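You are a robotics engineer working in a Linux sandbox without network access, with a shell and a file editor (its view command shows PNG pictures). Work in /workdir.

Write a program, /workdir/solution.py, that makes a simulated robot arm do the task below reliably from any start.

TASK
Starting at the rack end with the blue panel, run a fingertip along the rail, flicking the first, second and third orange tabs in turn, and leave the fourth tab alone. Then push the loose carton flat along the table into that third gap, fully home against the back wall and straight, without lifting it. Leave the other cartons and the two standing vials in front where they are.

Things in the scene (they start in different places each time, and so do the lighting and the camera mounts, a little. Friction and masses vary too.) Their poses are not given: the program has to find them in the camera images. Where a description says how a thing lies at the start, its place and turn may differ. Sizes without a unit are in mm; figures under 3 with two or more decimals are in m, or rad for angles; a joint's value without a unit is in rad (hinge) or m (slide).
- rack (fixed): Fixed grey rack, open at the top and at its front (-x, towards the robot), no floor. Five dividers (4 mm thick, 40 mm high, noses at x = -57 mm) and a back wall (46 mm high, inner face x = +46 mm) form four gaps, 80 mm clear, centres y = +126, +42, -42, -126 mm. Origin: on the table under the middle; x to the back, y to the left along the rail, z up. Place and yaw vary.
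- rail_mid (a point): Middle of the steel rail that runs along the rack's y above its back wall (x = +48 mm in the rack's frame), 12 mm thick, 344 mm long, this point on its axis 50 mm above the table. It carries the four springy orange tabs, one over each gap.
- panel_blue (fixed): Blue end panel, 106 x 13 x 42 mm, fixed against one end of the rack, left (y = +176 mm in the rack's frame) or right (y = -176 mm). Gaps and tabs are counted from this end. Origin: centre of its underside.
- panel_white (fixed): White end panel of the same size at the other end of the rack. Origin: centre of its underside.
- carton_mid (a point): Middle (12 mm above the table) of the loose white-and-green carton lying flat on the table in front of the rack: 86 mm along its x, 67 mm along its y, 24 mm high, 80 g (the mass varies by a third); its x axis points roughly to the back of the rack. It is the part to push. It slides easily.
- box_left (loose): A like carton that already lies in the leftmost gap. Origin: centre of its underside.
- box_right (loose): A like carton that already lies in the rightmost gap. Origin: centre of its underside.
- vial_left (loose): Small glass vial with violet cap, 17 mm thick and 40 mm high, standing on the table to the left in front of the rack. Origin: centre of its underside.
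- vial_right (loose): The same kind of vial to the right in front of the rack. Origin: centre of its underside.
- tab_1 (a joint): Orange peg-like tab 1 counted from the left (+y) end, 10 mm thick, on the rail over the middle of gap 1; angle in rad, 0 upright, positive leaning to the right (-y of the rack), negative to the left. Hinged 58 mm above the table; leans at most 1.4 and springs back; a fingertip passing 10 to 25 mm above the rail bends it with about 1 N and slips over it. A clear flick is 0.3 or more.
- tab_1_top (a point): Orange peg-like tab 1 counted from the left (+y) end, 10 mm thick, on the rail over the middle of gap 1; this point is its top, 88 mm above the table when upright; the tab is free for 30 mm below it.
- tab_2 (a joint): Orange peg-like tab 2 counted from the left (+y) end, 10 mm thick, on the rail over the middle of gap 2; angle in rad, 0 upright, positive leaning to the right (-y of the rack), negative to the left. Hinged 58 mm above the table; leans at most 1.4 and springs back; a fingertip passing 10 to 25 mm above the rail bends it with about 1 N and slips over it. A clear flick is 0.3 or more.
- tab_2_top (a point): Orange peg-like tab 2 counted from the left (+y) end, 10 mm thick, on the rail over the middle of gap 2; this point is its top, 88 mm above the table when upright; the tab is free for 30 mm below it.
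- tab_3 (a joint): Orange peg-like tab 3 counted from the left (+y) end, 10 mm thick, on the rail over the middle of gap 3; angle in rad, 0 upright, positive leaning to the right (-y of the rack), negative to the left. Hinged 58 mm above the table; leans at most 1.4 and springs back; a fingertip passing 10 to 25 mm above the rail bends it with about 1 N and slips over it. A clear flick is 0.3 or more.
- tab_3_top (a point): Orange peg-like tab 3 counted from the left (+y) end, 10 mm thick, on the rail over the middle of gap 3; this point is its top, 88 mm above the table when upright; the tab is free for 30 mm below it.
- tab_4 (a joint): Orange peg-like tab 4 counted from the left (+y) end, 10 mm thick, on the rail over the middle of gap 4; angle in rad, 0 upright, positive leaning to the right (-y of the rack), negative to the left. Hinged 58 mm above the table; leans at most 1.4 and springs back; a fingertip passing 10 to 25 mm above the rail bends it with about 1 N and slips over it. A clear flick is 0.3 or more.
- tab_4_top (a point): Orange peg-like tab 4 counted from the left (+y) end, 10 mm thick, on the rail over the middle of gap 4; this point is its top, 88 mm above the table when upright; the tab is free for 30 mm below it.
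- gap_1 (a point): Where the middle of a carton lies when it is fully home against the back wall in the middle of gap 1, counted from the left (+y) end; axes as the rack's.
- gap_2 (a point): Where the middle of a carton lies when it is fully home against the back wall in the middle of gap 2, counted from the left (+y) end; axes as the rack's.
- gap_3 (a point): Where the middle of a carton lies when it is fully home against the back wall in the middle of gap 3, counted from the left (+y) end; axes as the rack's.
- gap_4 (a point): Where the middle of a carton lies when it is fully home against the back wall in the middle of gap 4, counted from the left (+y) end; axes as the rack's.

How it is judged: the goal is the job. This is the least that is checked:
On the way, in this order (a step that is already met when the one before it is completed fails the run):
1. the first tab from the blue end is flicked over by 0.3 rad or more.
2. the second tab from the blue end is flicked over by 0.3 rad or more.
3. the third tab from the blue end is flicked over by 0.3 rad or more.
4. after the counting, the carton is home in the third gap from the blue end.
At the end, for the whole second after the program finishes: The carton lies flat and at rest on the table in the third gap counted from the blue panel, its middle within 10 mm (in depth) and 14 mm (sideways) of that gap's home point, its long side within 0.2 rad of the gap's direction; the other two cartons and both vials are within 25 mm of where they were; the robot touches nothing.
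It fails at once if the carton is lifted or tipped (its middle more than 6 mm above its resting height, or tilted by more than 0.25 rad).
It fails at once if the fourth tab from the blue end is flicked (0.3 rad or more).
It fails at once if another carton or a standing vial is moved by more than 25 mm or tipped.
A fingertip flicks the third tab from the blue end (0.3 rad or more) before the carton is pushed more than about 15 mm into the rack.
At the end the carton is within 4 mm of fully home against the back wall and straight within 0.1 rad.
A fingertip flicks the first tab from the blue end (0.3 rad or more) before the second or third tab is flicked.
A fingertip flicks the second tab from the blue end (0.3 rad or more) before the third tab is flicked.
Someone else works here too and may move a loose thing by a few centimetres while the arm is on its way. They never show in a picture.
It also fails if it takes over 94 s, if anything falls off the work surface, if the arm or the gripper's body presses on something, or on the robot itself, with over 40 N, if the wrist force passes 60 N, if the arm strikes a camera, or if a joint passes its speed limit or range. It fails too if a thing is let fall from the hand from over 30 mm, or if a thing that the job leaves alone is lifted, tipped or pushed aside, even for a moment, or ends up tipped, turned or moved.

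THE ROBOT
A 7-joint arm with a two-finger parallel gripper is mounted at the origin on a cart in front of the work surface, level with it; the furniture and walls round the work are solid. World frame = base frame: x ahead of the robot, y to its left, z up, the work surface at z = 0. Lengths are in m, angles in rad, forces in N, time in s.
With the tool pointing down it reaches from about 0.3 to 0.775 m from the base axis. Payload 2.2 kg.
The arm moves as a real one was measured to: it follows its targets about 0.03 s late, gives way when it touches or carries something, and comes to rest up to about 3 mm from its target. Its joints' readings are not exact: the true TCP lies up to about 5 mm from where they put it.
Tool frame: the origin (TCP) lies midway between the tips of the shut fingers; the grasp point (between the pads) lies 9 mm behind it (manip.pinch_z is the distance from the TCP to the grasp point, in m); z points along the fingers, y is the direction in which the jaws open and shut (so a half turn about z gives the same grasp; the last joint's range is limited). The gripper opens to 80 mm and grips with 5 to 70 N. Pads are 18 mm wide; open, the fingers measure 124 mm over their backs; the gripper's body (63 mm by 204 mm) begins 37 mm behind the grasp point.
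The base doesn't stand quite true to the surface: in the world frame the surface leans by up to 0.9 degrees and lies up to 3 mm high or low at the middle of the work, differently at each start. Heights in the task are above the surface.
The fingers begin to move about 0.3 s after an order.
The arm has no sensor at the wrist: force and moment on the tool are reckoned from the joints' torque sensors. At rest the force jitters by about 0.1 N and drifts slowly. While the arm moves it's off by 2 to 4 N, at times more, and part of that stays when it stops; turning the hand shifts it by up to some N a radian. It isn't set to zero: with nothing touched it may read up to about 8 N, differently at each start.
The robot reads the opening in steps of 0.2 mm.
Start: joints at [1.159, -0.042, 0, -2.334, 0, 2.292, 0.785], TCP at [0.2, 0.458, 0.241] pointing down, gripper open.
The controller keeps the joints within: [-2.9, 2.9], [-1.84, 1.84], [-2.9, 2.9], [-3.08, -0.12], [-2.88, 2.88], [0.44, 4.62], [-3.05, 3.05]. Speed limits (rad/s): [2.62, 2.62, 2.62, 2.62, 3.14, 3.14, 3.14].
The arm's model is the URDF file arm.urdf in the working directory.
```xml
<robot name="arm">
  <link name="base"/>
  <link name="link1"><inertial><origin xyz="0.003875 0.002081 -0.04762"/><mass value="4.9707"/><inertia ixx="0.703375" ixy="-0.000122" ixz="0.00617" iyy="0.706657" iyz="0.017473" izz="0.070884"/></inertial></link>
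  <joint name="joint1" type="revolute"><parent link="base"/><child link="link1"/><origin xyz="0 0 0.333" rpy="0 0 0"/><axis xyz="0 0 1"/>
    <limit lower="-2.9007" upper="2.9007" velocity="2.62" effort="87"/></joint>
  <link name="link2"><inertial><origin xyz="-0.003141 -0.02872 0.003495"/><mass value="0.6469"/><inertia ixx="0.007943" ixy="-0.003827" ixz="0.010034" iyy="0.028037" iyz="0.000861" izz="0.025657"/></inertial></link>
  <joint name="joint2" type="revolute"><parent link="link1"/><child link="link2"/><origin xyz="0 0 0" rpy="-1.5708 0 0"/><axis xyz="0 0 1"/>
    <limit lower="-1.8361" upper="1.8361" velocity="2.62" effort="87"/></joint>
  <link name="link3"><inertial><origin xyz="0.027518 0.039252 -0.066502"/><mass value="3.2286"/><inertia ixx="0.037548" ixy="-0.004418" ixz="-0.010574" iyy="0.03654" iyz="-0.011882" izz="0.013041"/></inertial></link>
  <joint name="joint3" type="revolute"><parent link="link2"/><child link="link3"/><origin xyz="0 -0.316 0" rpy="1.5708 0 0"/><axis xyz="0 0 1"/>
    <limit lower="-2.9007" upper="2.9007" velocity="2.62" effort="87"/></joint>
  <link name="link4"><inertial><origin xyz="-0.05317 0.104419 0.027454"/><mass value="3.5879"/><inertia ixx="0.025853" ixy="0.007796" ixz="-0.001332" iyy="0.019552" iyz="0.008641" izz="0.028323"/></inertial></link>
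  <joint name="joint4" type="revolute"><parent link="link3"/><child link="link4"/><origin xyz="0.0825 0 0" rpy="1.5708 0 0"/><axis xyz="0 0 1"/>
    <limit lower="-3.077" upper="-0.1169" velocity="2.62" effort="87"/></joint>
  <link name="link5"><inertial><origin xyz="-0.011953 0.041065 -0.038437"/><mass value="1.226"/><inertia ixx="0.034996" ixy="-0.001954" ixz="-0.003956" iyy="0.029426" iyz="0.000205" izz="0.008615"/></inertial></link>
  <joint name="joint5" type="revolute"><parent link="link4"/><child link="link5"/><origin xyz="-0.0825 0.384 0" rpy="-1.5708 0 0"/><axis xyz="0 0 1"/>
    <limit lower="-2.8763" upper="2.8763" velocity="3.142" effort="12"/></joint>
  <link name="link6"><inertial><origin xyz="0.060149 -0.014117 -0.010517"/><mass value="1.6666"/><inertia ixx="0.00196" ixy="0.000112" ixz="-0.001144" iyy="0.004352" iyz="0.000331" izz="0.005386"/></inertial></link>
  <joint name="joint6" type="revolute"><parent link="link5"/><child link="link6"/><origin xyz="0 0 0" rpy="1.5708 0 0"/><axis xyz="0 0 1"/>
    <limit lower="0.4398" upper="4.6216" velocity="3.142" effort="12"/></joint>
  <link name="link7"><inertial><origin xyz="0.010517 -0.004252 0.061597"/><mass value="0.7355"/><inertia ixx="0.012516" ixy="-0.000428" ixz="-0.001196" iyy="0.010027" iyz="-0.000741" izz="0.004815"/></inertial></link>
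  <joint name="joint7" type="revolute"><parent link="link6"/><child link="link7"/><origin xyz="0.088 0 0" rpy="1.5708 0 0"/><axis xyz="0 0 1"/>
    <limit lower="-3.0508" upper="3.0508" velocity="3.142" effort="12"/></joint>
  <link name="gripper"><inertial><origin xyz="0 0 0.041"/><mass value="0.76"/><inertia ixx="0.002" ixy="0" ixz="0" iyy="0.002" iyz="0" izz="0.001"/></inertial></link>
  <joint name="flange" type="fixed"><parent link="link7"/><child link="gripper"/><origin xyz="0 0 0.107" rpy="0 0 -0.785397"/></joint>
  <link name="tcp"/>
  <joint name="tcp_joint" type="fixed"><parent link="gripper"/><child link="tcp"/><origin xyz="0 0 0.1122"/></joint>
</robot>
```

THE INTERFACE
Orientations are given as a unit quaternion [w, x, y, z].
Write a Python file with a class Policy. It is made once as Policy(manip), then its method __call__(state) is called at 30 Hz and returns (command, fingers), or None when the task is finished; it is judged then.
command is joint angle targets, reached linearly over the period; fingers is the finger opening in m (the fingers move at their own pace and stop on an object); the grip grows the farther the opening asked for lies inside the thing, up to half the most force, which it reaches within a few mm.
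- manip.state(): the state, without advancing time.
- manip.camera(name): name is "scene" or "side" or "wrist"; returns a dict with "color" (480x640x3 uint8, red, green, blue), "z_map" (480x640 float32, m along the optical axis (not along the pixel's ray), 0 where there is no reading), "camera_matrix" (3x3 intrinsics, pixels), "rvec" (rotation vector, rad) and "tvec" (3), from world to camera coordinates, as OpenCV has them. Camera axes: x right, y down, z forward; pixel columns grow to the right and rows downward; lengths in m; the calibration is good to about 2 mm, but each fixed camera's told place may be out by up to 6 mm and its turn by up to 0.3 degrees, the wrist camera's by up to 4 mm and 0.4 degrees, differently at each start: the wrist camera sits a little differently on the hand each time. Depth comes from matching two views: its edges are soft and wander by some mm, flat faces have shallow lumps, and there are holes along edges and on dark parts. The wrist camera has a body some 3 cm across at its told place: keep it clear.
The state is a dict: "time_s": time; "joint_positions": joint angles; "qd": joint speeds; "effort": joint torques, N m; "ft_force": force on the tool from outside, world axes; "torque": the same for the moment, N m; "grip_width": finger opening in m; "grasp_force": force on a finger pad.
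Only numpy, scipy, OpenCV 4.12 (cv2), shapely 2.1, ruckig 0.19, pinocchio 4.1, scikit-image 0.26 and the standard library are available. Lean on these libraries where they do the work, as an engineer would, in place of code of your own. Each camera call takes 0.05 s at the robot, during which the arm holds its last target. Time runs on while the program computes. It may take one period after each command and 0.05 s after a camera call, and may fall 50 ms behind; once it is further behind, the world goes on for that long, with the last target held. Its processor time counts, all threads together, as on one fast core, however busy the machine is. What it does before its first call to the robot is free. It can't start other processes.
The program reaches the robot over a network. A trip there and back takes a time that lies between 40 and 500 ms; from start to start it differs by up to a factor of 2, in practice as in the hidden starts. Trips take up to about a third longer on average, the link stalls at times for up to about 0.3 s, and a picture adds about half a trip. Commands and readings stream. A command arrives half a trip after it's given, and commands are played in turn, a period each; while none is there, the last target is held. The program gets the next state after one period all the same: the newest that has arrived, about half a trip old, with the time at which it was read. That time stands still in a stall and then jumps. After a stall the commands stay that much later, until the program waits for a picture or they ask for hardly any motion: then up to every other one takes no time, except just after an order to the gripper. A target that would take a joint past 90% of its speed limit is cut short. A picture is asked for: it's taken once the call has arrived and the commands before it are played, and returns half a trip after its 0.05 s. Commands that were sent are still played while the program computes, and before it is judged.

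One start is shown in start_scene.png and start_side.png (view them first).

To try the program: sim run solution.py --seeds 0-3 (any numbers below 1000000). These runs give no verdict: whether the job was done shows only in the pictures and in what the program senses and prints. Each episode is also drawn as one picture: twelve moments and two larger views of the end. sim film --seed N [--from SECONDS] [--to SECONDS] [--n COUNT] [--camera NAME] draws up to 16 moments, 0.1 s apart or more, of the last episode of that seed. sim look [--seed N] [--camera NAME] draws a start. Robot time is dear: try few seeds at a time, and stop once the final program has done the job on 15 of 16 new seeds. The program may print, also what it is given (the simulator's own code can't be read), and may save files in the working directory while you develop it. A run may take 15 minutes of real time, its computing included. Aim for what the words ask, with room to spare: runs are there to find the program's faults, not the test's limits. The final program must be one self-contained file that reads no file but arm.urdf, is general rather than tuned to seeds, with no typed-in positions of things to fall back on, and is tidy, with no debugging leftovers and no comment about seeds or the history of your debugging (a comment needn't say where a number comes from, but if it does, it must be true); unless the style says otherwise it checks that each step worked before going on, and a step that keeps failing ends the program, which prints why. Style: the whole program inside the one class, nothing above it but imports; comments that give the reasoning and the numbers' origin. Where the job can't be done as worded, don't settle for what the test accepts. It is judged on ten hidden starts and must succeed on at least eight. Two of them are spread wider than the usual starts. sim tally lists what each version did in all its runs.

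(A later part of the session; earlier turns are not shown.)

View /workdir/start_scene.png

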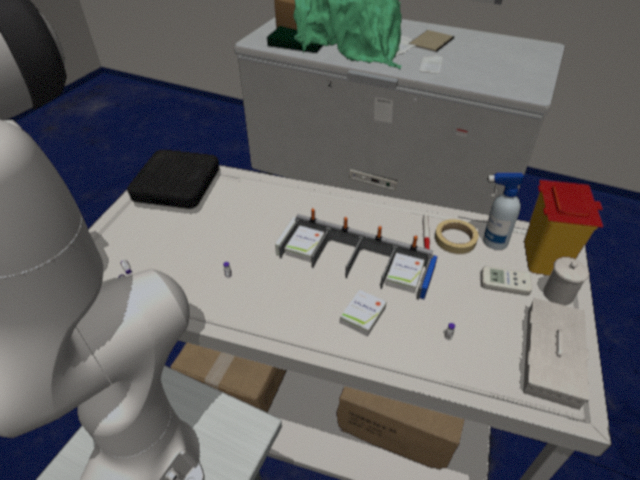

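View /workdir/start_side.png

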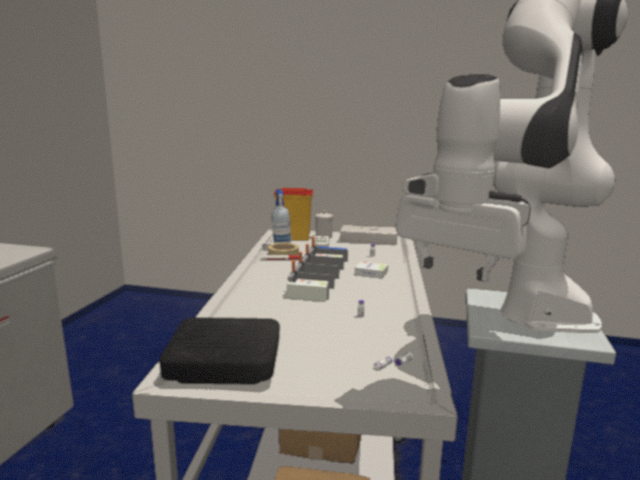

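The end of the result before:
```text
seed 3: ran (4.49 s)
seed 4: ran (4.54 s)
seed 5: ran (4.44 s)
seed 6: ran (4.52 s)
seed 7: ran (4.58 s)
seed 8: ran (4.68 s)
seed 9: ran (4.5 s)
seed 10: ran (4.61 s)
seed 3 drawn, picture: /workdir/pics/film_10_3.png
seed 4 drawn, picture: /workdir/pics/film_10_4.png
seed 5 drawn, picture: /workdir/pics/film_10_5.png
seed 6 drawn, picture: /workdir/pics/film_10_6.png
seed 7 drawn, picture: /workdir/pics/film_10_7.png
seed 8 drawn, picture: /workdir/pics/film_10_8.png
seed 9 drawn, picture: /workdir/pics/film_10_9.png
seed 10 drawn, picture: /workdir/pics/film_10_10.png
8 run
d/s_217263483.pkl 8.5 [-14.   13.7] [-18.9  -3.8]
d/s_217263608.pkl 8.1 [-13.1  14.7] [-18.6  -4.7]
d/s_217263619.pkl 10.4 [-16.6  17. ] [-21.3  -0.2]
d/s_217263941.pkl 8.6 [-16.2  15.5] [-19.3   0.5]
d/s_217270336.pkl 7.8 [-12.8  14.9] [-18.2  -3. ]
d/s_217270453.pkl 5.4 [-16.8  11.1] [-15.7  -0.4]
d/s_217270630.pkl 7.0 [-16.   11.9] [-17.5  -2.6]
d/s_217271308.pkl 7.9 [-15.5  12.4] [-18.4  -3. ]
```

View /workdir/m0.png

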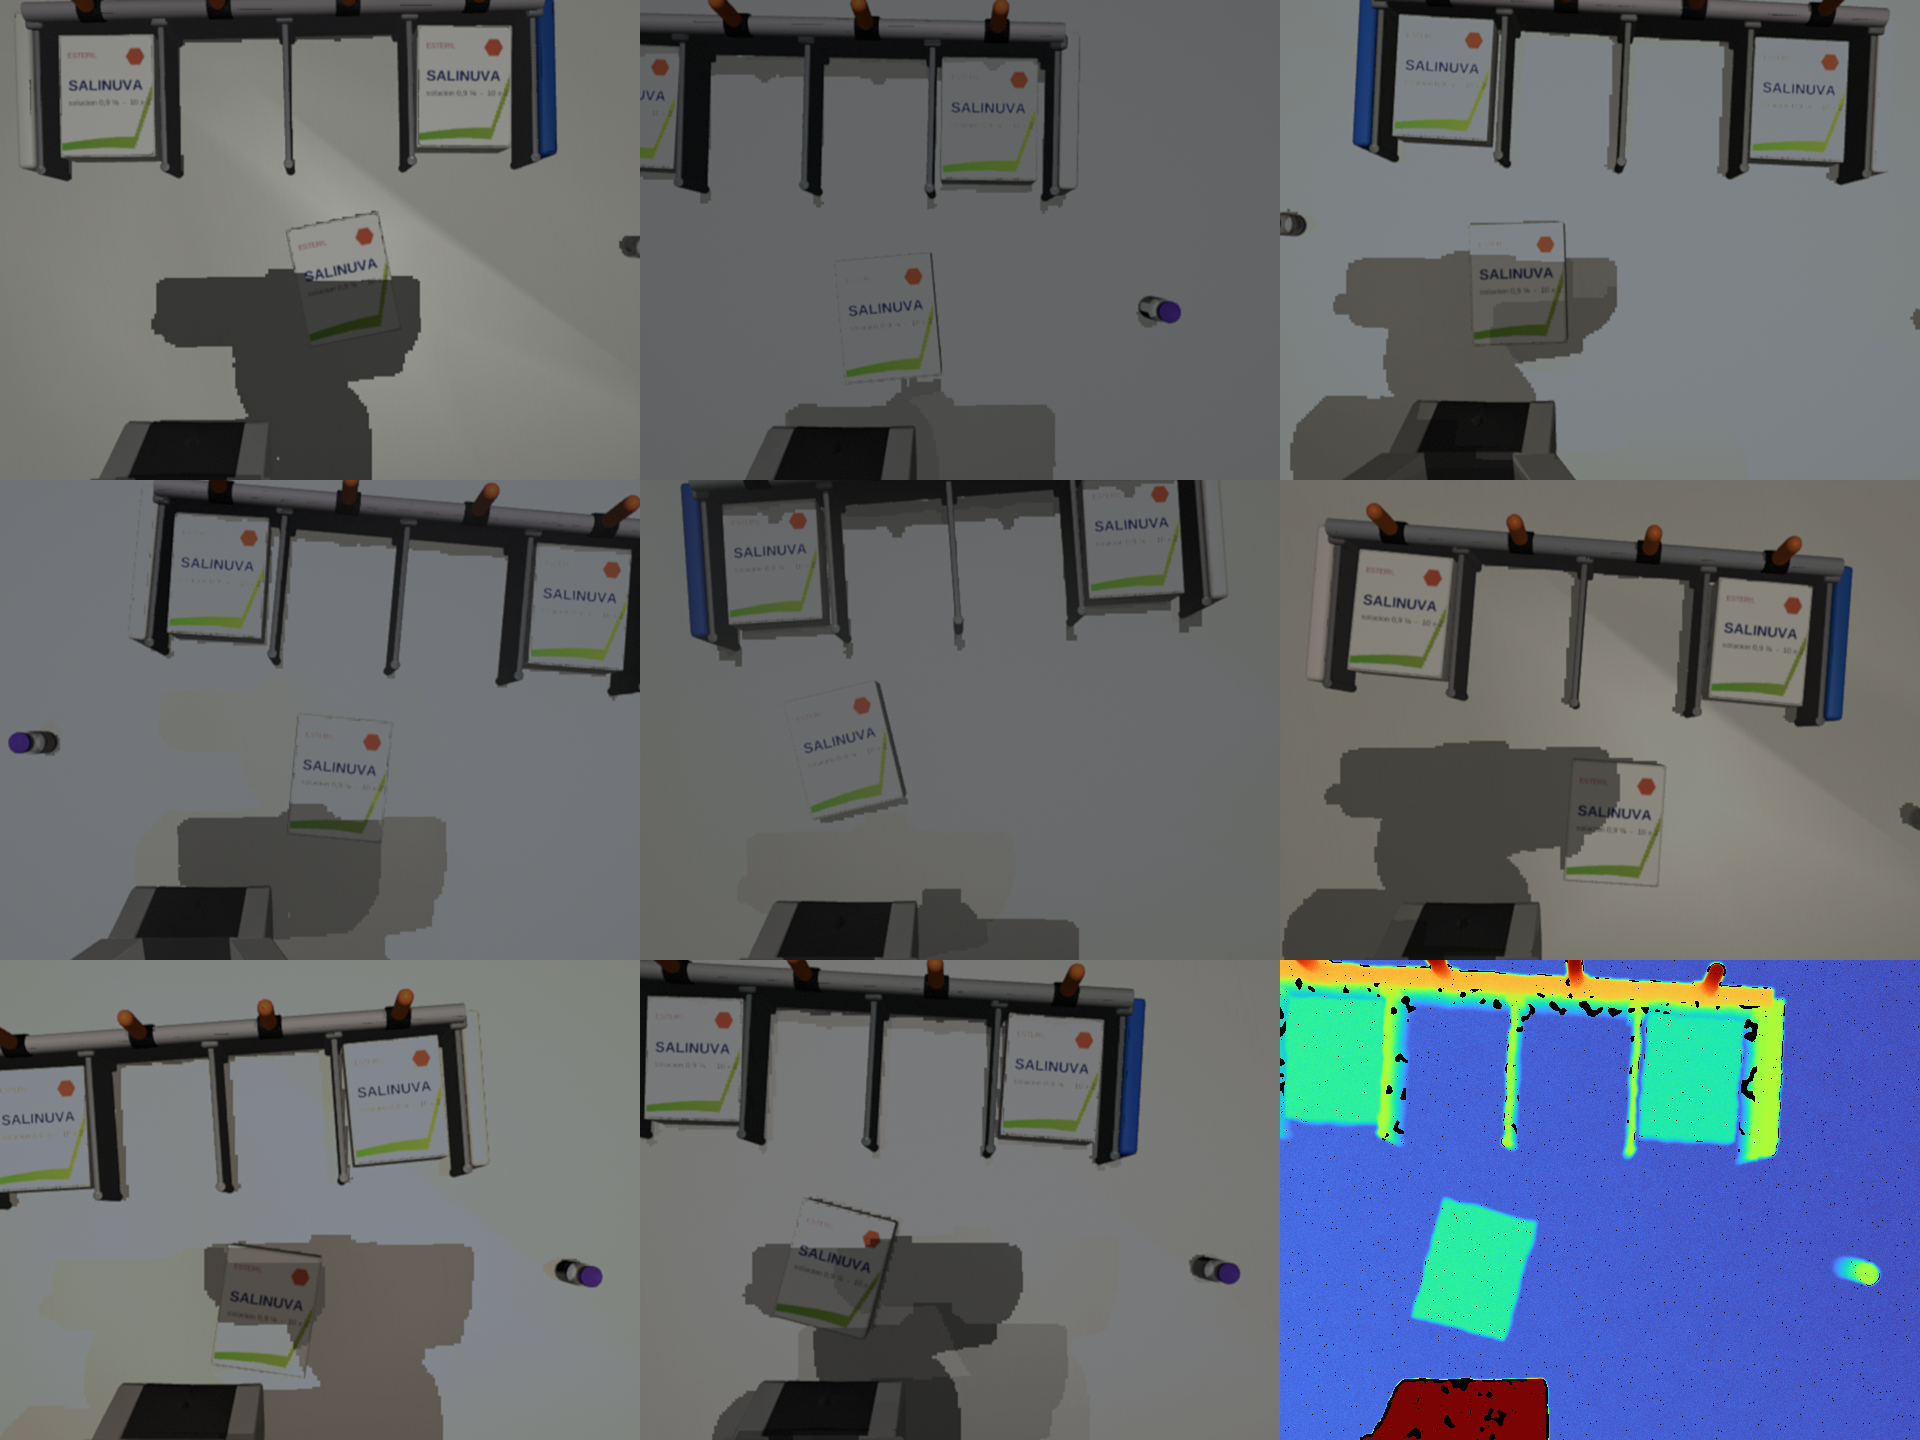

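```bash
cd /workdir; cat > solution.py <<'E'
import itertools
from types import SimpleNamespace

import cv2
import numpy as np
import pinocchio as pin
import ruckig
import shapely
from scipy import ndimage, optimize


class Policy:
    """Count three tabs from the blue end with a fingertip, then push the carton into that gap.

    The scene camera finds the rack roughly; the wrist camera, calibrated on the fingertips,
    does the rest. The carton is never gripped. It is pushed with the flat sides of two parted
    fingers: such a line contact sets its turn as well as its place. Look and push alternate
    until it is seen lined up with the gap, and then until it is seen home.

    The job is a generator that yields one command per period. Lengths are in m, and poses
    (x, y, turn) are in the rack's frame unless said otherwise.
    """

    PERIOD = 1 / 30
    LAST_STROKE_TIME = 78.0  # a stroke and its check must still fit into the 94 s

    # Rack and carton, from the task's description.
    GAP_Y = np.array([0.126, 0.042, -0.042, -0.126])
    DIVIDER_Y = np.array([0.168, 0.084, 0.0, -0.084, -0.168])
    NOSE_X, WALL_X, RAIL_X, PANEL_Y = -0.057, 0.046, 0.048, 0.176
    DIVIDER_TOP, RAIL_TOP, HINGE_Z = 0.040, 0.056, 0.058
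    HALF = np.array([0.043, 0.0335])  # carton's half length and half width
    CARTON_TOP = 0.024
    HOME_X = WALL_X - HALF[0]
    ENTRY_X = NOSE_X - HALF[0] - 0.006  # carton's middle with its front 6 mm short of the noses

    # Hand.
    FINGER_FACE = 0.009  # half the 18 mm pad width: TCP to the side that pushes
    FINGER_THICK = 0.014  # one tip along the jaw axis, measured in wrist pictures

    FLICK_Z = RAIL_TOP + 0.018  # middle of the 10 to 25 mm that the task allows
    PUSH_Z = 0.012  # half way up the carton
    HOVER_Z = 0.050  # tips clear the carton, the dividers and the 40 mm vials
    TRAVEL_Z = 0.125  # tips clear the 88 mm tabs
    LOOK_Z = 0.42  # wrist camera height from which rail and carton fit in one picture
    STANDOFF = 0.012  # room between fingers and carton while the hand comes down
    BLOCKED = 12.0  # N; well above the 2 to 4 N by which the force is off in motion

    class Failure(Exception):
        """A step that cannot be completed; the text says why."""

    def __init__(self, manip):
        self.manip = manip
        self.model = pin.buildModelFromUrdf("arm.urdf")
        self.data = self.model.createData()
        self.tcp = self.model.getFrameId("tcp")
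        self.state = None
        self.q = None  # last joint target
        self.pose = None  # last tool target, world frame
        self.opening = 0.0
        self.mount = None  # wrist camera in the tool frame, as told
        self.mount_fix = np.zeros(3)  # what the told place lacks, camera axes
        self.rack = None  # rack frame in the world
        self.job = self.run()

    def __call__(self, state):
        self.state = state
        return next(self.job, None)

    # ------------------------------------------------------------------ the job

    def run(self):
        self.q = np.array(self.state["joint_positions"])
        self.pose = self.fk(self.q)
        try:
            side = yield from self.survey()
            tabs = self.GAP_Y[::side][:3]
            yield from self.count_tabs(tabs, side)
            yield from self.stow_carton(tabs[2])
        except self.Failure as why:
            print(f"Stopped: {why}.")
            if self.rack is not None:
                yield from self.rise(self.TRAVEL_Z)
        yield from self.settle()

    def survey(self):
        """Find the rack; returns +1 if the blue panel is at its left end, else -1."""
        for _ in range(3):
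            view = self.picture("scene")
            self.rack = self.search_rack(view)
            if self.rack is not None:
                break
            yield self.q, self.opening
        else:
            raise self.Failure("the scene camera does not show the rack")
        side = self.blue_side(view)

        # The camera's place on the hand is the same in every picture, so any one tells it.
        view = self.picture("wrist", near=True)
        self.mount = self.pose.actInv(view.camera)
        yield from self.move([self.look_pose(0.0)], 0.45)
        yield from self.settle(fingers=True)
        self.calibrate_mount()
        self.refine_rack(self.picture("wrist"))
        return side

    def count_tabs(self, tabs, side):
        """Run the shut fingertips along the rail, pausing on each tab to see it bent."""
        def on_rail(y, z):
            return self.tool(self.RAIL_X, y, z)

        # 47 mm from a tab the 28 mm wide tips are past its 30 mm reach, and still 18 mm
        # from the next tab.
        clear = 0.047 * side
        for number, y in enumerate(tabs, 1):
            for attempt in range(3):
                z = self.FLICK_Z - 0.003 * attempt  # a missed tab was passed too high
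                if number == 1 or attempt:
                    yield from self.rise(self.TRAVEL_Z)
                    yield from self.move([on_rail(y + clear, self.TRAVEL_Z)], 0.35)
                    yield from self.move_freely([on_rail(y + clear, z)], 0.08, "at the rail's start")
                yield from self.move_freely([on_rail(y, z)], 0.07, "along the rail")
                lean = side * self.tab_lean(self.picture("wrist", near=True), y)
                if lean > 0.45:  # the task's clear flick of 0.3, and room for error
                    print(f"Tab {number} bent by {lean:.2f} rad.")
                    break
            else:
                raise self.Failure(f"tab {number} was not seen to bend")
        yield from self.move_freely([on_rail(tabs[-1] - clear, z)], 0.07, "along the rail")

    def stow_carton(self, gap):
        """Look and push in turn until the carton is seen home in the gap at y = gap."""
        for _ in range(8):
            carton, obstacles = yield from self.look(gap)
            x, off, turn = carton - [0, gap, 0]
            print(f"Carton {1e3 * (self.HOME_X - x):.1f} mm from home, "
                  f"{1e3 * off:.1f} mm sideways, turned {turn:.3f} rad.")
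            inside = x > self.ENTRY_X + 0.020 and abs(off) < 0.012 and abs(turn) < 0.2
            if inside and x > self.HOME_X - 0.0025 and abs(turn) < 0.06:
                print("Done: the carton is home.")
                return
            if self.state["time_s"] > self.LAST_STROKE_TIME:
                raise self.Failure("no time is left for another push")
            # The gap leaves 6.5 mm on either side; the front corners may use 4.5 of them.
            if inside or (abs(off) + self.HALF[0] * abs(turn) < 0.0045):
                yield from self.push_home(carton, gap)
            else:
                yield from self.line_up(carton, gap, obstacles)
        raise self.Failure("the carton is not home after eight tries")

    def look(self, gap):
        """From above: the carton's pose, and the points of all else that stands on the table."""
        yield from self.rise(self.TRAVEL_Z)
        # The second place looks nearer to the robot, where the fingers hid the table.
        for back in (0.0, 0.05):
            yield from self.move([self.look_pose(gap, back)], 0.4)
            yield from self.settle()
            view = self.picture("wrist")
            if not back:
                self.refine_rack(view)
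            carton = self.search_carton(view, gap)
            if carton is not None:
                points = self.to_rack(view.points[view.height > 0.008])
                points = points[points[:, 2] < self.TRAVEL_Z, :2]
                points = points[self.outside(points, carton) > 0.008]
                return carton, shapely.multipoints(np.unique(points.round(3), axis=0))
        raise self.Failure("the loose carton is not to be seen")

    # ------------------------------------------------------------------ pushing

    def line_up(self, carton, gap, obstacles):
        """One stroke that brings the carton straight in front of the gap, or nearer to that."""
        heading, opening, path = self.plan_stroke(carton, gap, obstacles)
        # The fingers push as well with their far sides, should the last joint not reach.
        flip = not all(self.reachable(self.pusher(c, heading)) for c in (path[0], path[-1]))
        shift = yield from self.come_down(carton, heading, opening, flip)
        if shift is None:
            return
        poses = [self.pusher(c, heading, flip=flip, shift=shift) for c in path]
        if (yield from self.move(poses, 0.045, self.BLOCKED)):
            # Joint friction stops the arm a little short; make that up once.
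            yield from self.settle()
            short = self.pose.translation - self.measured().translation
            yield from self.move([pin.SE3(self.pose.rotation, self.pose.translation + short)], 0.02)
        yield from self.back_off(-1 if flip else 1)

    def push_home(self, carton, gap):
        """Push the lined-up carton into the gap until the back wall is felt."""
        def behind(x, y, turn=0.0):
            # Held upright, the hand would put its camera on the tab; 0.2 rad of lean lifts it
            # clear. It comes on gradually, since near the base the elbow has no room for it.
            lean = np.interp(x, [self.ENTRY_X + 0.02, self.HOME_X - 0.04], [0.0, 0.2])
            return self.pusher((x, y, turn), 0.0, lean=lean, shift=shift)

        x, y, _ = carton
        # Parted by 22 mm the fingers measure 66 mm over their backs and fit into the gap.
        inside = x > self.ENTRY_X + 0.020
        shift = yield from self.come_down(carton, 0.0, 0.022, False, gap if inside else None)
        if shift is None:
            return
        # Centre the carton on the run-up, at a slant that friction is sure to hold.
        slack = 0.15 * max(self.ENTRY_X - x, 0.0)
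        y = gap if inside else y + np.clip(gap - y, -slack, slack)

        # The link's delay lets the arm run on after a blockage is felt, so it goes slowly
        # past the noses, and creeps up to the wall.
        legs = []
        if x < self.ENTRY_X:
            legs.append(([behind(*carton), behind(self.ENTRY_X, y)], 0.04))
        if not inside:
            legs.append(([behind(self.ENTRY_X + 0.020, y)], 0.018))
        first = max(x - self.STANDOFF, self.ENTRY_X + 0.020)
        legs.append(([behind(s, y) for s in np.linspace(first, self.HOME_X - 0.005, 12)], 0.045))
        for poses, speed in legs:
            if not (yield from self.move(poses, speed, self.BLOCKED)):
                print("The carton is blocked on its way in.")
                break
        else:
            yield from self.settle()
            yield from self.move([behind(self.HOME_X + 0.007, y)], 0.006, 7.0)
        yield from self.back_off(1)

    def come_down(self, carton, heading, opening, flip, lane=None):
        """Lower the fingers beside the face to be pushed, after a last look from close by.

        Returns how far that look shifts the rack frame as the hand has it, or None if the
        carton is no longer there. With a lane, the fingers keep to that y between the dividers.
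        """
        start = carton if lane is None else (carton[0], lane, 0.0)
        lean = 0.0 if lane is None else 0.2

        def beside(z, shift=0.0):
            return self.pusher(start, heading, self.STANDOFF, z, lean, flip, shift)

        self.opening = opening
        yield from self.move([beside(self.TRAVEL_Z)], 0.35)
        yield from self.move([beside(self.HOVER_Z)], 0.2)
        yield from self.settle(fingers=True)
        view = self.picture("wrist")
        seen = self.fit_carton(view, carton)
        if seen is None or np.hypot(*(seen - carton)[:2]) > 0.008 or abs(seen - carton)[2] > 0.08:
            print("The carton is not where it was; looking again.")
            return None
        # A small difference is the error of the look from high up, and holds for the rack too.
        table = np.median(self.to_rack(view.points[abs(view.height) < 0.003])[:, 2])
        shift = np.r_[(seen - carton)[:2], table]
        if not (yield from self.move([beside(self.PUSH_Z, shift)], 0.05, self.BLOCKED)):
            print("The fingers met something on the way down; looking again.")
            return None
        return shift

    def back_off(self, forward):
        """Leave the carton horizontally, so that rising fingers cannot drag it up."""
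        direction = (self.rack.rotation.T @ self.pose.rotation)[:, 0] * [1, 1, 0]
        step = self.rack.rotation @ direction * -0.012 * forward
        yield from self.move([pin.SE3(self.pose.rotation, self.pose.translation + step)], 0.05)

    def plan_stroke(self, carton, gap, obstacles):
        """The best line-up stroke: heading from the carton's x axis, jaw opening, carton poses."""
        x, y, turn = carton
        options = []
        if x < self.ENTRY_X - 0.008:
            options.append((0.0, 0.0, (self.ENTRY_X - 0.004, gap, 0.0)))
        # From a side. Going past the gap buys the travel that turning needs, and slanting back
        # buys room from the noses; going past costs a further stroke, so it weighs more.
        for sign, past, back in itertools.product((1, -1), np.arange(0, 0.041, 0.005),
                                                  np.arange(0, 0.031, 0.003)):
            cramped = max(x - back - (self.ENTRY_X - 0.012), 0.0)
            options.append((0.001 + 4 * past + back + 2 * cramped, sign * np.pi / 2,
                            (x - back, gap + sign * past, 0.0)))
        # A carton that starts close to something need only get no closer.
        room = min(0.003, self.outline(carton).distance(obstacles) - 0.001)
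        for _, heading, goal in sorted(options):
            depth, half_face = self.HALF[::-1] if heading else self.HALF
            span = half_face - 0.004  # the fingers' outer edges stay on the face
            for turned_by in (0.5, 1.0):  # share of the stroke in which the turn is finished
                share = np.linspace(0, 1, 13)[:, None]
                path = carton + (goal - carton) * np.minimum(share / [1, 1, turned_by], 1)
                if not self.follows(path, heading, depth, span):
                    continue
                reach = self.STANDOFF + 2 * self.FINGER_FACE
                fingers = [self.outline((*(c[:2] - (depth + reach / 2) * self.unit(c[2] + heading)),
                                         c[2] + heading), (reach / 2, span + 0.005)) for c in path]
                bodies = [self.outline(c) for c in path]
                if (shapely.union_all(fingers).distance(obstacles) > 0.003
                        and shapely.union_all(bodies).distance(obstacles) > room):
                    return heading, 2 * (span - self.FINGER_THICK), path
        raise self.Failure("there is no free way to push the carton in front of the gap")

    def follows(self, path, heading, depth, span):
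        """Whether the carton stays flat on the fingers along the path (quasi-static pushing).

        With an ellipsoidal friction model the force points along the middle's travel, and the
        moment is force * c^2 * turn per length; c is 29 mm, the mean distance of the underside
        from its middle. The force must lie in the friction cone and act between the fingers.
        """
        step = np.diff(path, axis=0)
        length = np.hypot(step[:, 0], step[:, 1]) + 1e-9
        slant = np.arctan2(step[:, 1], step[:, 0]) - path[:-1, 2] - heading
        arm = depth * np.sin(slant) + 0.029 ** 2 * step[:, 2] / length
        return np.all((np.cos(slant) > np.cos(0.5)) & (abs(arm) < 0.8 * span * np.cos(slant)))

    def pusher(self, carton, heading, standoff=0.0, z=PUSH_Z, lean=0.0, flip=False, shift=0.0):
        """Tool pose with the fingers flat on the face that is pushed along the heading."""
        yaw = carton[2] + heading
        depth = self.HALF[1] if heading else self.HALF[0]
        edge = np.asarray(carton[:2]) - (depth + standoff) * self.unit(yaw)
        # The hand leans about the tips' leading edge, so that the contact stays put.
        place = np.r_[edge - self.FINGER_FACE * np.cos(lean) * self.unit(yaw),
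                      z - self.FINGER_FACE * np.sin(lean)] + shift
        return self.tool(*place, yaw + np.pi * flip, lean)

    # ------------------------------------------------------------------ seeing

    def picture(self, name, near=False):
        """World points and colours of a picture; unless near, also heights above the table."""
        shot = self.manip.camera(name)
        to_camera = pin.SE3(cv2.Rodrigues(np.asarray(shot["rvec"], float))[0],
                            np.ravel(shot["tvec"]).astype(float))
        camera = to_camera.inverse()
        if name == "wrist":
            camera = camera * pin.SE3(np.eye(3), self.mount_fix)
        k = np.asarray(shot["camera_matrix"])
        row, column = np.mgrid[0:480:2, 0:640:2]  # every other pixel is finer than depth's blur
        rays = np.dstack([(column - k[0, 2]) / k[0, 0], (row - k[1, 2]) / k[1, 1],
                          np.ones(row.shape)]) @ camera.rotation.T
        depth = shot["z_map"][::2, ::2]
        depth = np.where(depth > 0, depth, np.nan)
        view = SimpleNamespace(camera=camera, rays=rays, depth=depth, colour=shot["color"][::2, ::2],
                               points=camera.translation + rays * depth[..., None])
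        if not near:
            view.plane = self.fit_table(view.points)
            view.height = view.points[..., 2] - view.points[..., :2] @ view.plane[:2] - view.plane[2]
        return view

    def fit_table(self, points):
        """The table as z = a x + b y + c, fitted to an ever thinner band of points."""
        points = points[::2, ::2].reshape(-1, 3)
        points = points[(abs(points[:, 2]) < 0.018) & (np.hypot(*points[:, :2].T) > 0.3)]
        if len(points) < 300:
            raise self.Failure("the table is not to be seen")
        terms = np.c_[points[:, :2], np.ones(len(points))]
        plane = np.array([0.0, 0.0, np.median(points[:, 2])])
        for band in (0.012, 0.006, 0.003, 0.002):
            on = abs(terms @ plane - points[:, 2]) < band
            plane = np.linalg.lstsq(terms[on], points[on, 2], rcond=None)[0]
        return plane

    def calibrate_mount(self):
        """Correct the wrist camera's told place so that the shut fingertips show at the TCP."""
        view = self.picture("wrist", near=True)
        to_tool = self.mount * view.camera.inverse()
        near = view.depth < 0.15  # the tips are 0.12 m away, all else far more
        points = view.points[near] @ to_tool.rotation.T + to_tool.translation
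        rays = view.rays[near] @ to_tool.rotation.T
        if len(points) < 200:
            raise self.Failure("the wrist camera does not show the fingertips")
        face = np.median(points[:, 0])
        # Depth is soft at the outline, so the outline is taken where the rays meet the face.
        flat = points + rays * ((face - points[:, 0]) / rays[:, 0])[:, None]
        end = np.percentile(flat[:, 2], 99.5)
        tips = flat[(flat[:, 2] > end - 0.010) & (flat[:, 2] < end - 0.002)]
        error = np.array([face - self.FINGER_FACE, np.percentile(tips[:, 1], [1, 99]).mean(), end])
        if np.linalg.norm(error) > 0.009:  # twice what the mount may be out by
            raise self.Failure("the fingertips do not show where they should")
        self.mount_fix = -self.mount.rotation.T @ error

    def search_rack(self, view):
        """Rough rack frame, by matching its comb shape to the map of what stands as high."""
        cell, corner = 0.004, np.array([0.2, -0.7])  # the map covers the arm's forward reach
        high = view.points[(view.height > 0.031) & (view.height < 0.062)][:, :2]
        grid = np.histogram2d(*((high - corner) / cell).T, bins=(np.arange(201), np.arange(351)))[0]
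        grid = cv2.GaussianBlur((grid > 0).astype(np.float32), (0, 0), 1.5)
        offsets = np.dstack(np.mgrid[-40:41, -55:56]) * cell
        best = (0.0, None, None)
        for yaw in np.arange(-0.6, 0.61, 0.04):
            x, y = offsets @ self.unit(yaw), offsets @ self.unit(yaw + np.pi / 2)
            rail = (abs(x - self.RAIL_X) < 0.006) & (abs(y) < self.PANEL_Y)
            teeth = (abs(y[..., None] - self.DIVIDER_Y).min(-1) < 0.004) & (abs(x) < -self.NOSE_X)
            comb = cv2.GaussianBlur((rail | teeth).astype(np.float32), (0, 0), 1.5)
            score = cv2.matchTemplate(grid, comb, cv2.TM_CCOEFF_NORMED)
            if score.max() > best[0]:
                best = (score.max(), np.unravel_index(score.argmax(), score.shape), yaw)
        score, index, yaw = best
        if score < 0.4:
            return None
        return self.on_table(view.plane, corner + (np.add(index, (40, 55)) + 0.5) * cell, yaw)

    def blue_side(self, view):
        x, y, z = self.to_rack(view.points).transpose(2, 0, 1)
        hue, saturation, _ = cv2.split(cv2.cvtColor(view.colour, cv2.COLOR_RGB2HSV))
        blue = (abs(hue - 112.0) < 14) & (saturation > 130) & (abs(x) < 0.065) & (abs(z - 0.03) < 0.025)
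        left, right = (np.sum(blue & (abs(y - s * self.PANEL_Y) < 0.02)) for s in (1, -1))
        if max(left, right) < 4 * min(left, right) + 8:
            raise self.Failure("the blue panel is not to be told from the white one")
        return 1 if left > right else -1

    def refine_rack(self, view):
        """Fit the rack frame to the tops of the three inner dividers and of the rail."""
        teeth = view.points[abs(view.height - self.DIVIDER_TOP) < 0.005]
        rail = view.points[abs(view.height - self.RAIL_TOP) < 0.004]
        for band in (0.020, 0.008, 0.005):
            x, y, _ = self.to_rack(teeth).T
            off = y - self.DIVIDER_Y[abs(y[:, None] - self.DIVIDER_Y).argmin(1)]
            on = (abs(off) < band) & (abs(y) < 0.11) & (x > self.NOSE_X - band) & (x < 0.03)
            u, v, _ = self.to_rack(rail).T
            along = (abs(u - self.RAIL_X) < band + 0.004) & (abs(v) < 0.16)
            if on.sum() < 30 or along.sum() < 100:
                raise self.Failure("the wrist camera does not show the rack")
            # A small motion (dx, dy, da) moves a divider by dy + da x, the rail by dx - da y.
            terms = np.r_[np.c_[0 * x, 0 * x + 1, x][on], np.c_[0 * v + 1, 0 * v, -v][along]]
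            dx, dy, da = np.linalg.lstsq(terms, np.r_[off[on], u[along] - self.RAIL_X], rcond=None)[0]
            yaw = np.arctan2(self.rack.rotation[1, 0], self.rack.rotation[0, 0]) + da
            self.rack = self.on_table(view.plane, self.rack.act(np.array([dx, dy, 0]))[:2], yaw)

    def tab_lean(self, view, tab_y):
        """A tab's angle (positive towards -y), from where its orange lies as seen from the hinge."""
        x, y, z = (self.to_rack(view.points) - [self.RAIL_X, tab_y, self.HINGE_Z]).transpose(2, 0, 1)
        hue, saturation, _ = cv2.split(cv2.cvtColor(view.colour, cv2.COLOR_RGB2HSV))
        tab = (hue < 25) & (saturation > 140) & (abs(x) < 0.012) & (z > -0.008) & (np.hypot(y, z) < 0.036)
        return np.arctan2(-y[tab].mean(), z[tab].mean()) if tab.sum() > 50 else 0.0

    def search_carton(self, view, gap):
        """Pose of the carton-sized top that is in front of the rack or in the gap, or None."""
        points = self.to_rack(view.points)[..., :2]
        top = ndimage.binary_opening(self.filled(view.height, self.CARTON_TOP, 0.005), iterations=2)
        labels, count = ndimage.label(top)
        for label in range(1, count + 1):
            patch = points[(labels == label) & np.isfinite(view.height)]
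            middle, size, angle = cv2.minAreaRect(patch.astype(np.float32))
            loose = middle[0] < self.NOSE_X or abs(middle[1] - gap) < 0.04
            if loose and np.allclose(sorted(size), 2 * self.HALF[::-1], atol=0.012):
                turn = np.radians(angle + 90 * (size[0] < size[1]))
                return self.fit_carton(view, np.r_[middle, (turn + np.pi / 2) % np.pi - np.pi / 2])
        return None

    def fit_carton(self, view, guess):
        """Fit the carton to as much of its outline as shows near the guess; None if none fits."""
        half_up = self.CARTON_TOP / 2
        height = self.without_specks(view.height)
        # The outline is where the height passes half the carton's, away from taller things and
        # from holes in the depth.
        spoilt = ndimage.binary_dilation(~(height < self.CARTON_TOP + 0.006), iterations=3)
        rays = []
        for a, b in ((np.s_[:-1], np.s_[1:]), (np.s_[:, :-1], np.s_[:, 1:])):
            cross = ((height[a] > half_up) != (height[b] > half_up)) & ~spoilt[a]
            share = ((half_up - height[a][cross]) / (height[b][cross] - height[a][cross]))[:, None]
            rays.append(view.rays[a][cross] * (1 - share) + view.rays[b][cross] * share)
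        rays = np.concatenate(rays)
        # Such a ray grazes the top edge of a hidden face, or meets a visible face half way up.
        eye = view.camera.translation
        up = np.r_[-view.plane[:2], 1.0]
        hits = np.array([self.to_rack(eye + rays * ((z + view.plane[2] - eye @ up) / (rays @ up))[:, None])
                         for z in (half_up, self.CARTON_TOP)])[..., :2]
        hits = hits[:, abs(self.outside(hits, guess).min(0)) < 0.012]
        if hits.shape[1] < 25:
            return None

        def misfit(change):
            # The last terms hold on to the guess in directions that the outline leaves open.
            return np.r_[self.outside(hits, guess + change).min(0), change * [0.3, 0.3, 0.01]]

        fit = optimize.least_squares(misfit, np.zeros(3), loss="soft_l1", f_scale=0.001,
                                     x_scale=[1, 1, 25])
        return guess + fit.x if np.percentile(abs(fit.fun), 70) < 0.002 else None

    @staticmethod
    def without_specks(height):
        """Heights with single missing pixels filled from their neighbours."""
        known = np.isfinite(height)
        weight = cv2.blur(known.astype(float), (3, 3))
        mean = cv2.blur(np.where(known, height, 0.0), (3, 3)) / np.maximum(weight, 0.1)
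        return np.where(known, height, np.where(weight > 0.6, mean, np.nan))

    def filled(self, height, level, tolerance):
        return abs(self.without_specks(height) - level) < tolerance

    # ------------------------------------------------------------------ geometry

    @staticmethod
    def unit(angle):
        return np.array([np.cos(angle), np.sin(angle)])

    def outside(self, points, carton):
        """How far points lie outside the carton's outline (negative within)."""
        axes = np.array([self.unit(carton[2]), self.unit(carton[2] + np.pi / 2)])
        return (abs((points - carton[:2]) @ axes.T) - self.HALF).max(-1)

    def outline(self, pose, half=HALF):
        axes = np.array([self.unit(pose[2]), self.unit(pose[2] + np.pi / 2)])
        return shapely.Polygon(np.array([[1, 1], [-1, 1], [-1, -1], [1, -1]]) * half @ axes + pose[:2])

    @staticmethod
    def on_table(plane, place, yaw):
        """World frame of something that stands on the table plane."""
        lean = pin.exp3(np.array([plane[1], -plane[0], 0.0]))
        return pin.SE3(lean @ pin.rpy.rpyToMatrix(0.0, 0.0, yaw), np.r_[place, place @ plane[:2] + plane[2]])

    def to_rack(self, points):
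        return (points - self.rack.translation) @ self.rack.rotation

    def tool(self, x, y, z, yaw=0.0, lean=0.0):
        """World pose of the tool pointing down, its camera side to the yaw and raised by the lean."""
        return self.rack * pin.SE3(pin.rpy.rpyToMatrix(np.pi, -lean, yaw), np.array([x, y, z]))

    def look_pose(self, y, back=0.0):
        """Tool pose from which the wrist camera looks straight down in front of the rack."""
        pose = self.tool(-0.10 - back, y, self.LOOK_Z, lean=np.arccos(self.mount.rotation[2, 2]))
        return pin.SE3(pose.rotation, pose.translation - pose.rotation @ self.mount.translation)

    # ------------------------------------------------------------------ moving

    def fk(self, q):
        pin.framesForwardKinematics(self.model, self.data, q)
        return self.data.oMf[self.tcp].copy()

    def measured(self):
        return self.fk(np.array(self.state["joint_positions"]))

    def ik(self, pose, q, steps=4):
        """Damped least squares; the spare freedom keeps joint 3 near zero, the elbow upright."""
        for step in range(steps):
            now = self.fk(q)
            error = np.r_[pose.translation - now.translation, pin.log3(pose.rotation @ now.rotation.T)]
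            jacobian = pin.computeFrameJacobian(self.model, self.data, q, self.tcp, pin.LOCAL_WORLD_ALIGNED)
            inverse = jacobian.T @ np.linalg.inv(jacobian @ jacobian.T + 1e-5 * np.eye(6))
            drift = np.zeros(7)
            drift[2] = -0.05 * q[2] * (step == 0)
            q = q + np.clip(drift + inverse @ (error - jacobian @ drift), -0.2, 0.2)
        return q

    def in_range(self, q):
        return np.all((q > self.model.lowerPositionLimit + 0.04) & (q < self.model.upperPositionLimit - 0.04))

    def reachable(self, pose):
        q = self.ik(pose, self.q, 40)
        return self.in_range(q) and abs(q[6]) < 2.9

    def move(self, poses, speed, force_limit=np.inf):
        """Move the tool smoothly through the poses; False if the force changed by the limit."""
        poses = [self.pose, *poses]
        turns = [pin.log3(a.rotation.T @ b.rotation) for a, b in zip(poses, poses[1:])]
        # Turning counts as travel, at a rate that keeps it below 1.3 rad/s at any speed.
        lengths = [max(np.linalg.norm(b.translation - a.translation),
                       np.linalg.norm(turn) * max(speed / 1.3, 0.06), 1e-6)
                   for a, b, turn in zip(poses, poses[1:], turns)]
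        marks = np.r_[0.0, np.cumsum(lengths)]
        wish, timing = ruckig.InputParameter(1), ruckig.Trajectory(1)
        wish.target_position = [marks[-1]]
        wish.max_velocity, wish.max_acceleration, wish.max_jerk = [speed], [3 * speed], [18 * speed]
        ruckig.Ruckig(1).calculate(wish, timing)

        force = np.array(self.state["ft_force"])
        for t in np.arange(self.PERIOD, timing.duration + self.PERIOD, self.PERIOD):
            s = timing.at_time(min(t, timing.duration))[0][0]
            i = int(np.clip(np.searchsorted(marks, s) - 1, 0, len(lengths) - 1))
            a, b, share = poses[i], poses[i + 1], (s - marks[i]) / lengths[i]
            pose = pin.SE3(a.rotation @ pin.exp3(turns[i] * share),
                           a.translation + (b.translation - a.translation) * share)
            q = self.ik(pose, self.q)
            if not self.in_range(q) or abs(q - self.q).max() > 2.2 * self.PERIOD:
                raise self.Failure("the motion is beyond the arm's reach")
            self.pose, self.q = pose, q
            yield self.q, self.opening
            if np.linalg.norm(self.state["ft_force"] - force) > force_limit:
                return False
        return True

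    def move_freely(self, poses, speed, where):
        if not (yield from self.move(poses, speed, self.BLOCKED)):
            raise self.Failure(f"the hand was blocked {where}")

    def rise(self, z):
        """Lift the tips straight up to at least z above the table."""
        lift = z - self.to_rack(self.pose.translation)[2]
        if lift > 0:
            step = self.rack.rotation[:, 2] * lift
            yield from self.move([pin.SE3(self.pose.rotation, self.pose.translation + step)], 0.2)

    def settle(self, fingers=False):
        """Hold until the delayed readings show the arm (and the fingers) at rest on target."""
        for _ in range(75):
            yield self.q, self.opening
            if (abs(self.state["joint_positions"] - self.q).max() < 0.015
                    and abs(self.state["qd"]).max() < 0.01
                    and not (fingers and abs(self.state["grip_width"] - self.opening) > 0.0015)):
                return
E
cat > off.py <<'E'
import pickle,glob,time,numpy as np,pinocchio as pin
from solution import Policy
class M:
    def camera(s,n): return s.d[n]
for f in sorted(glob.glob('d/s_*')):
    L,tr=pickle.load(open(f,'rb'));m=M();m.d={'scene':L[0][1],'wrist':L[1][1]}
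    p=Policy(m);t=time.process_time();v=p.picture('scene');p.rack=p.search_rack(v);t1=time.process_time()-t
    r0=p.rack.copy();side=p.blue_side(v)
    p.mount=p.fk(np.array(L[1][2]['joint_positions'])).actInv(p.picture('wrist',True).camera)
    p.calibrate_mount();v=p.picture('wrist')
    try:p.refine_rack(v)
    except Exception as e:print(e)
    t=time.process_time();c=p.search_carton(v,-.042*side);t2=time.process_time()-t
    y=lambda T:round(np.arctan2(T.rotation[1,0],T.rotation[0,0]),3)
    top=np.median(v.height[(p.outside(p.to_rack(v.points)[...,:2],c)<-.01)&(v.height>0)])
    print(side,r0.translation.round(4),y(r0),p.rack.translation.round(4),y(p.rack),'err',(-p.mount.rotation@p.mount_fix*1e3).round(1),c.round(4),round(top,4),round(t1,2),round(t2,2))
E
python off.py
```

```text
-1 [ 0.61    0.01   -0.0028] 0.04 [ 0.6118  0.0165 -0.0046] 0.018 err [-0.5 -0.  -3.8] [-0.1318 -0.0371  0.1816] 0.0248 0.32 0.02
1 [0.602  0.094  0.0068] -0.04 [ 0.5972  0.0976 -0.0018] -0.024 err [-0.9  0.8 -4.5] [-0.1414 -0.0561  0.1189] 0.0255 0.25 0.01
1 [ 0.61   -0.026  -0.0009] -0.04 [ 0.6097 -0.0221 -0.0044] -0.038 err [ 1.4  0.5 -0. ] [-0.1382  0.0696  0.0682] 0.0256 0.18 0.02
-1 [ 0.594  -0.062  -0.0008] -0.08 [ 5.952e-01 -6.130e-02 -5.000e-04] -0.092 err [-0.5 -0.1  0.5] [-0.1325  0.029   0.0039] 0.0247 0.29 0.01
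1 [ 0.622  -0.002   0.0041] 0.08 [ 6.257e-01 -6.000e-04 -5.400e-03] 0.071 err [-1.2  1.1 -3. ] [-0.1325  0.0873  0.1747] 0.0248 0.31 0.01
-1 [0.574  0.002  0.0052] -0.08 [ 0.5739  0.0054 -0.0025] -0.075 err [-3.6 -2.7 -0.6] [-0.1346 -0.0347 -0.0009] 0.0249 0.1 0.01
1 [ 0.578   0.058  -0.0016] 0.08 [ 0.5704  0.0624 -0.0049] 0.071 err [-2.  -1.8 -2.7] [-0.1416 -0.0229 -0.2067] 0.0257 0.26 0.01
-1 [0.594  0.046  0.0013] -0.08 [ 0.6002  0.0527 -0.0014] -0.056 err [-1.1 -1.3 -3.1] [-0.1413  0.0207 -0.2052] 0.0248 0.09 0.01
```

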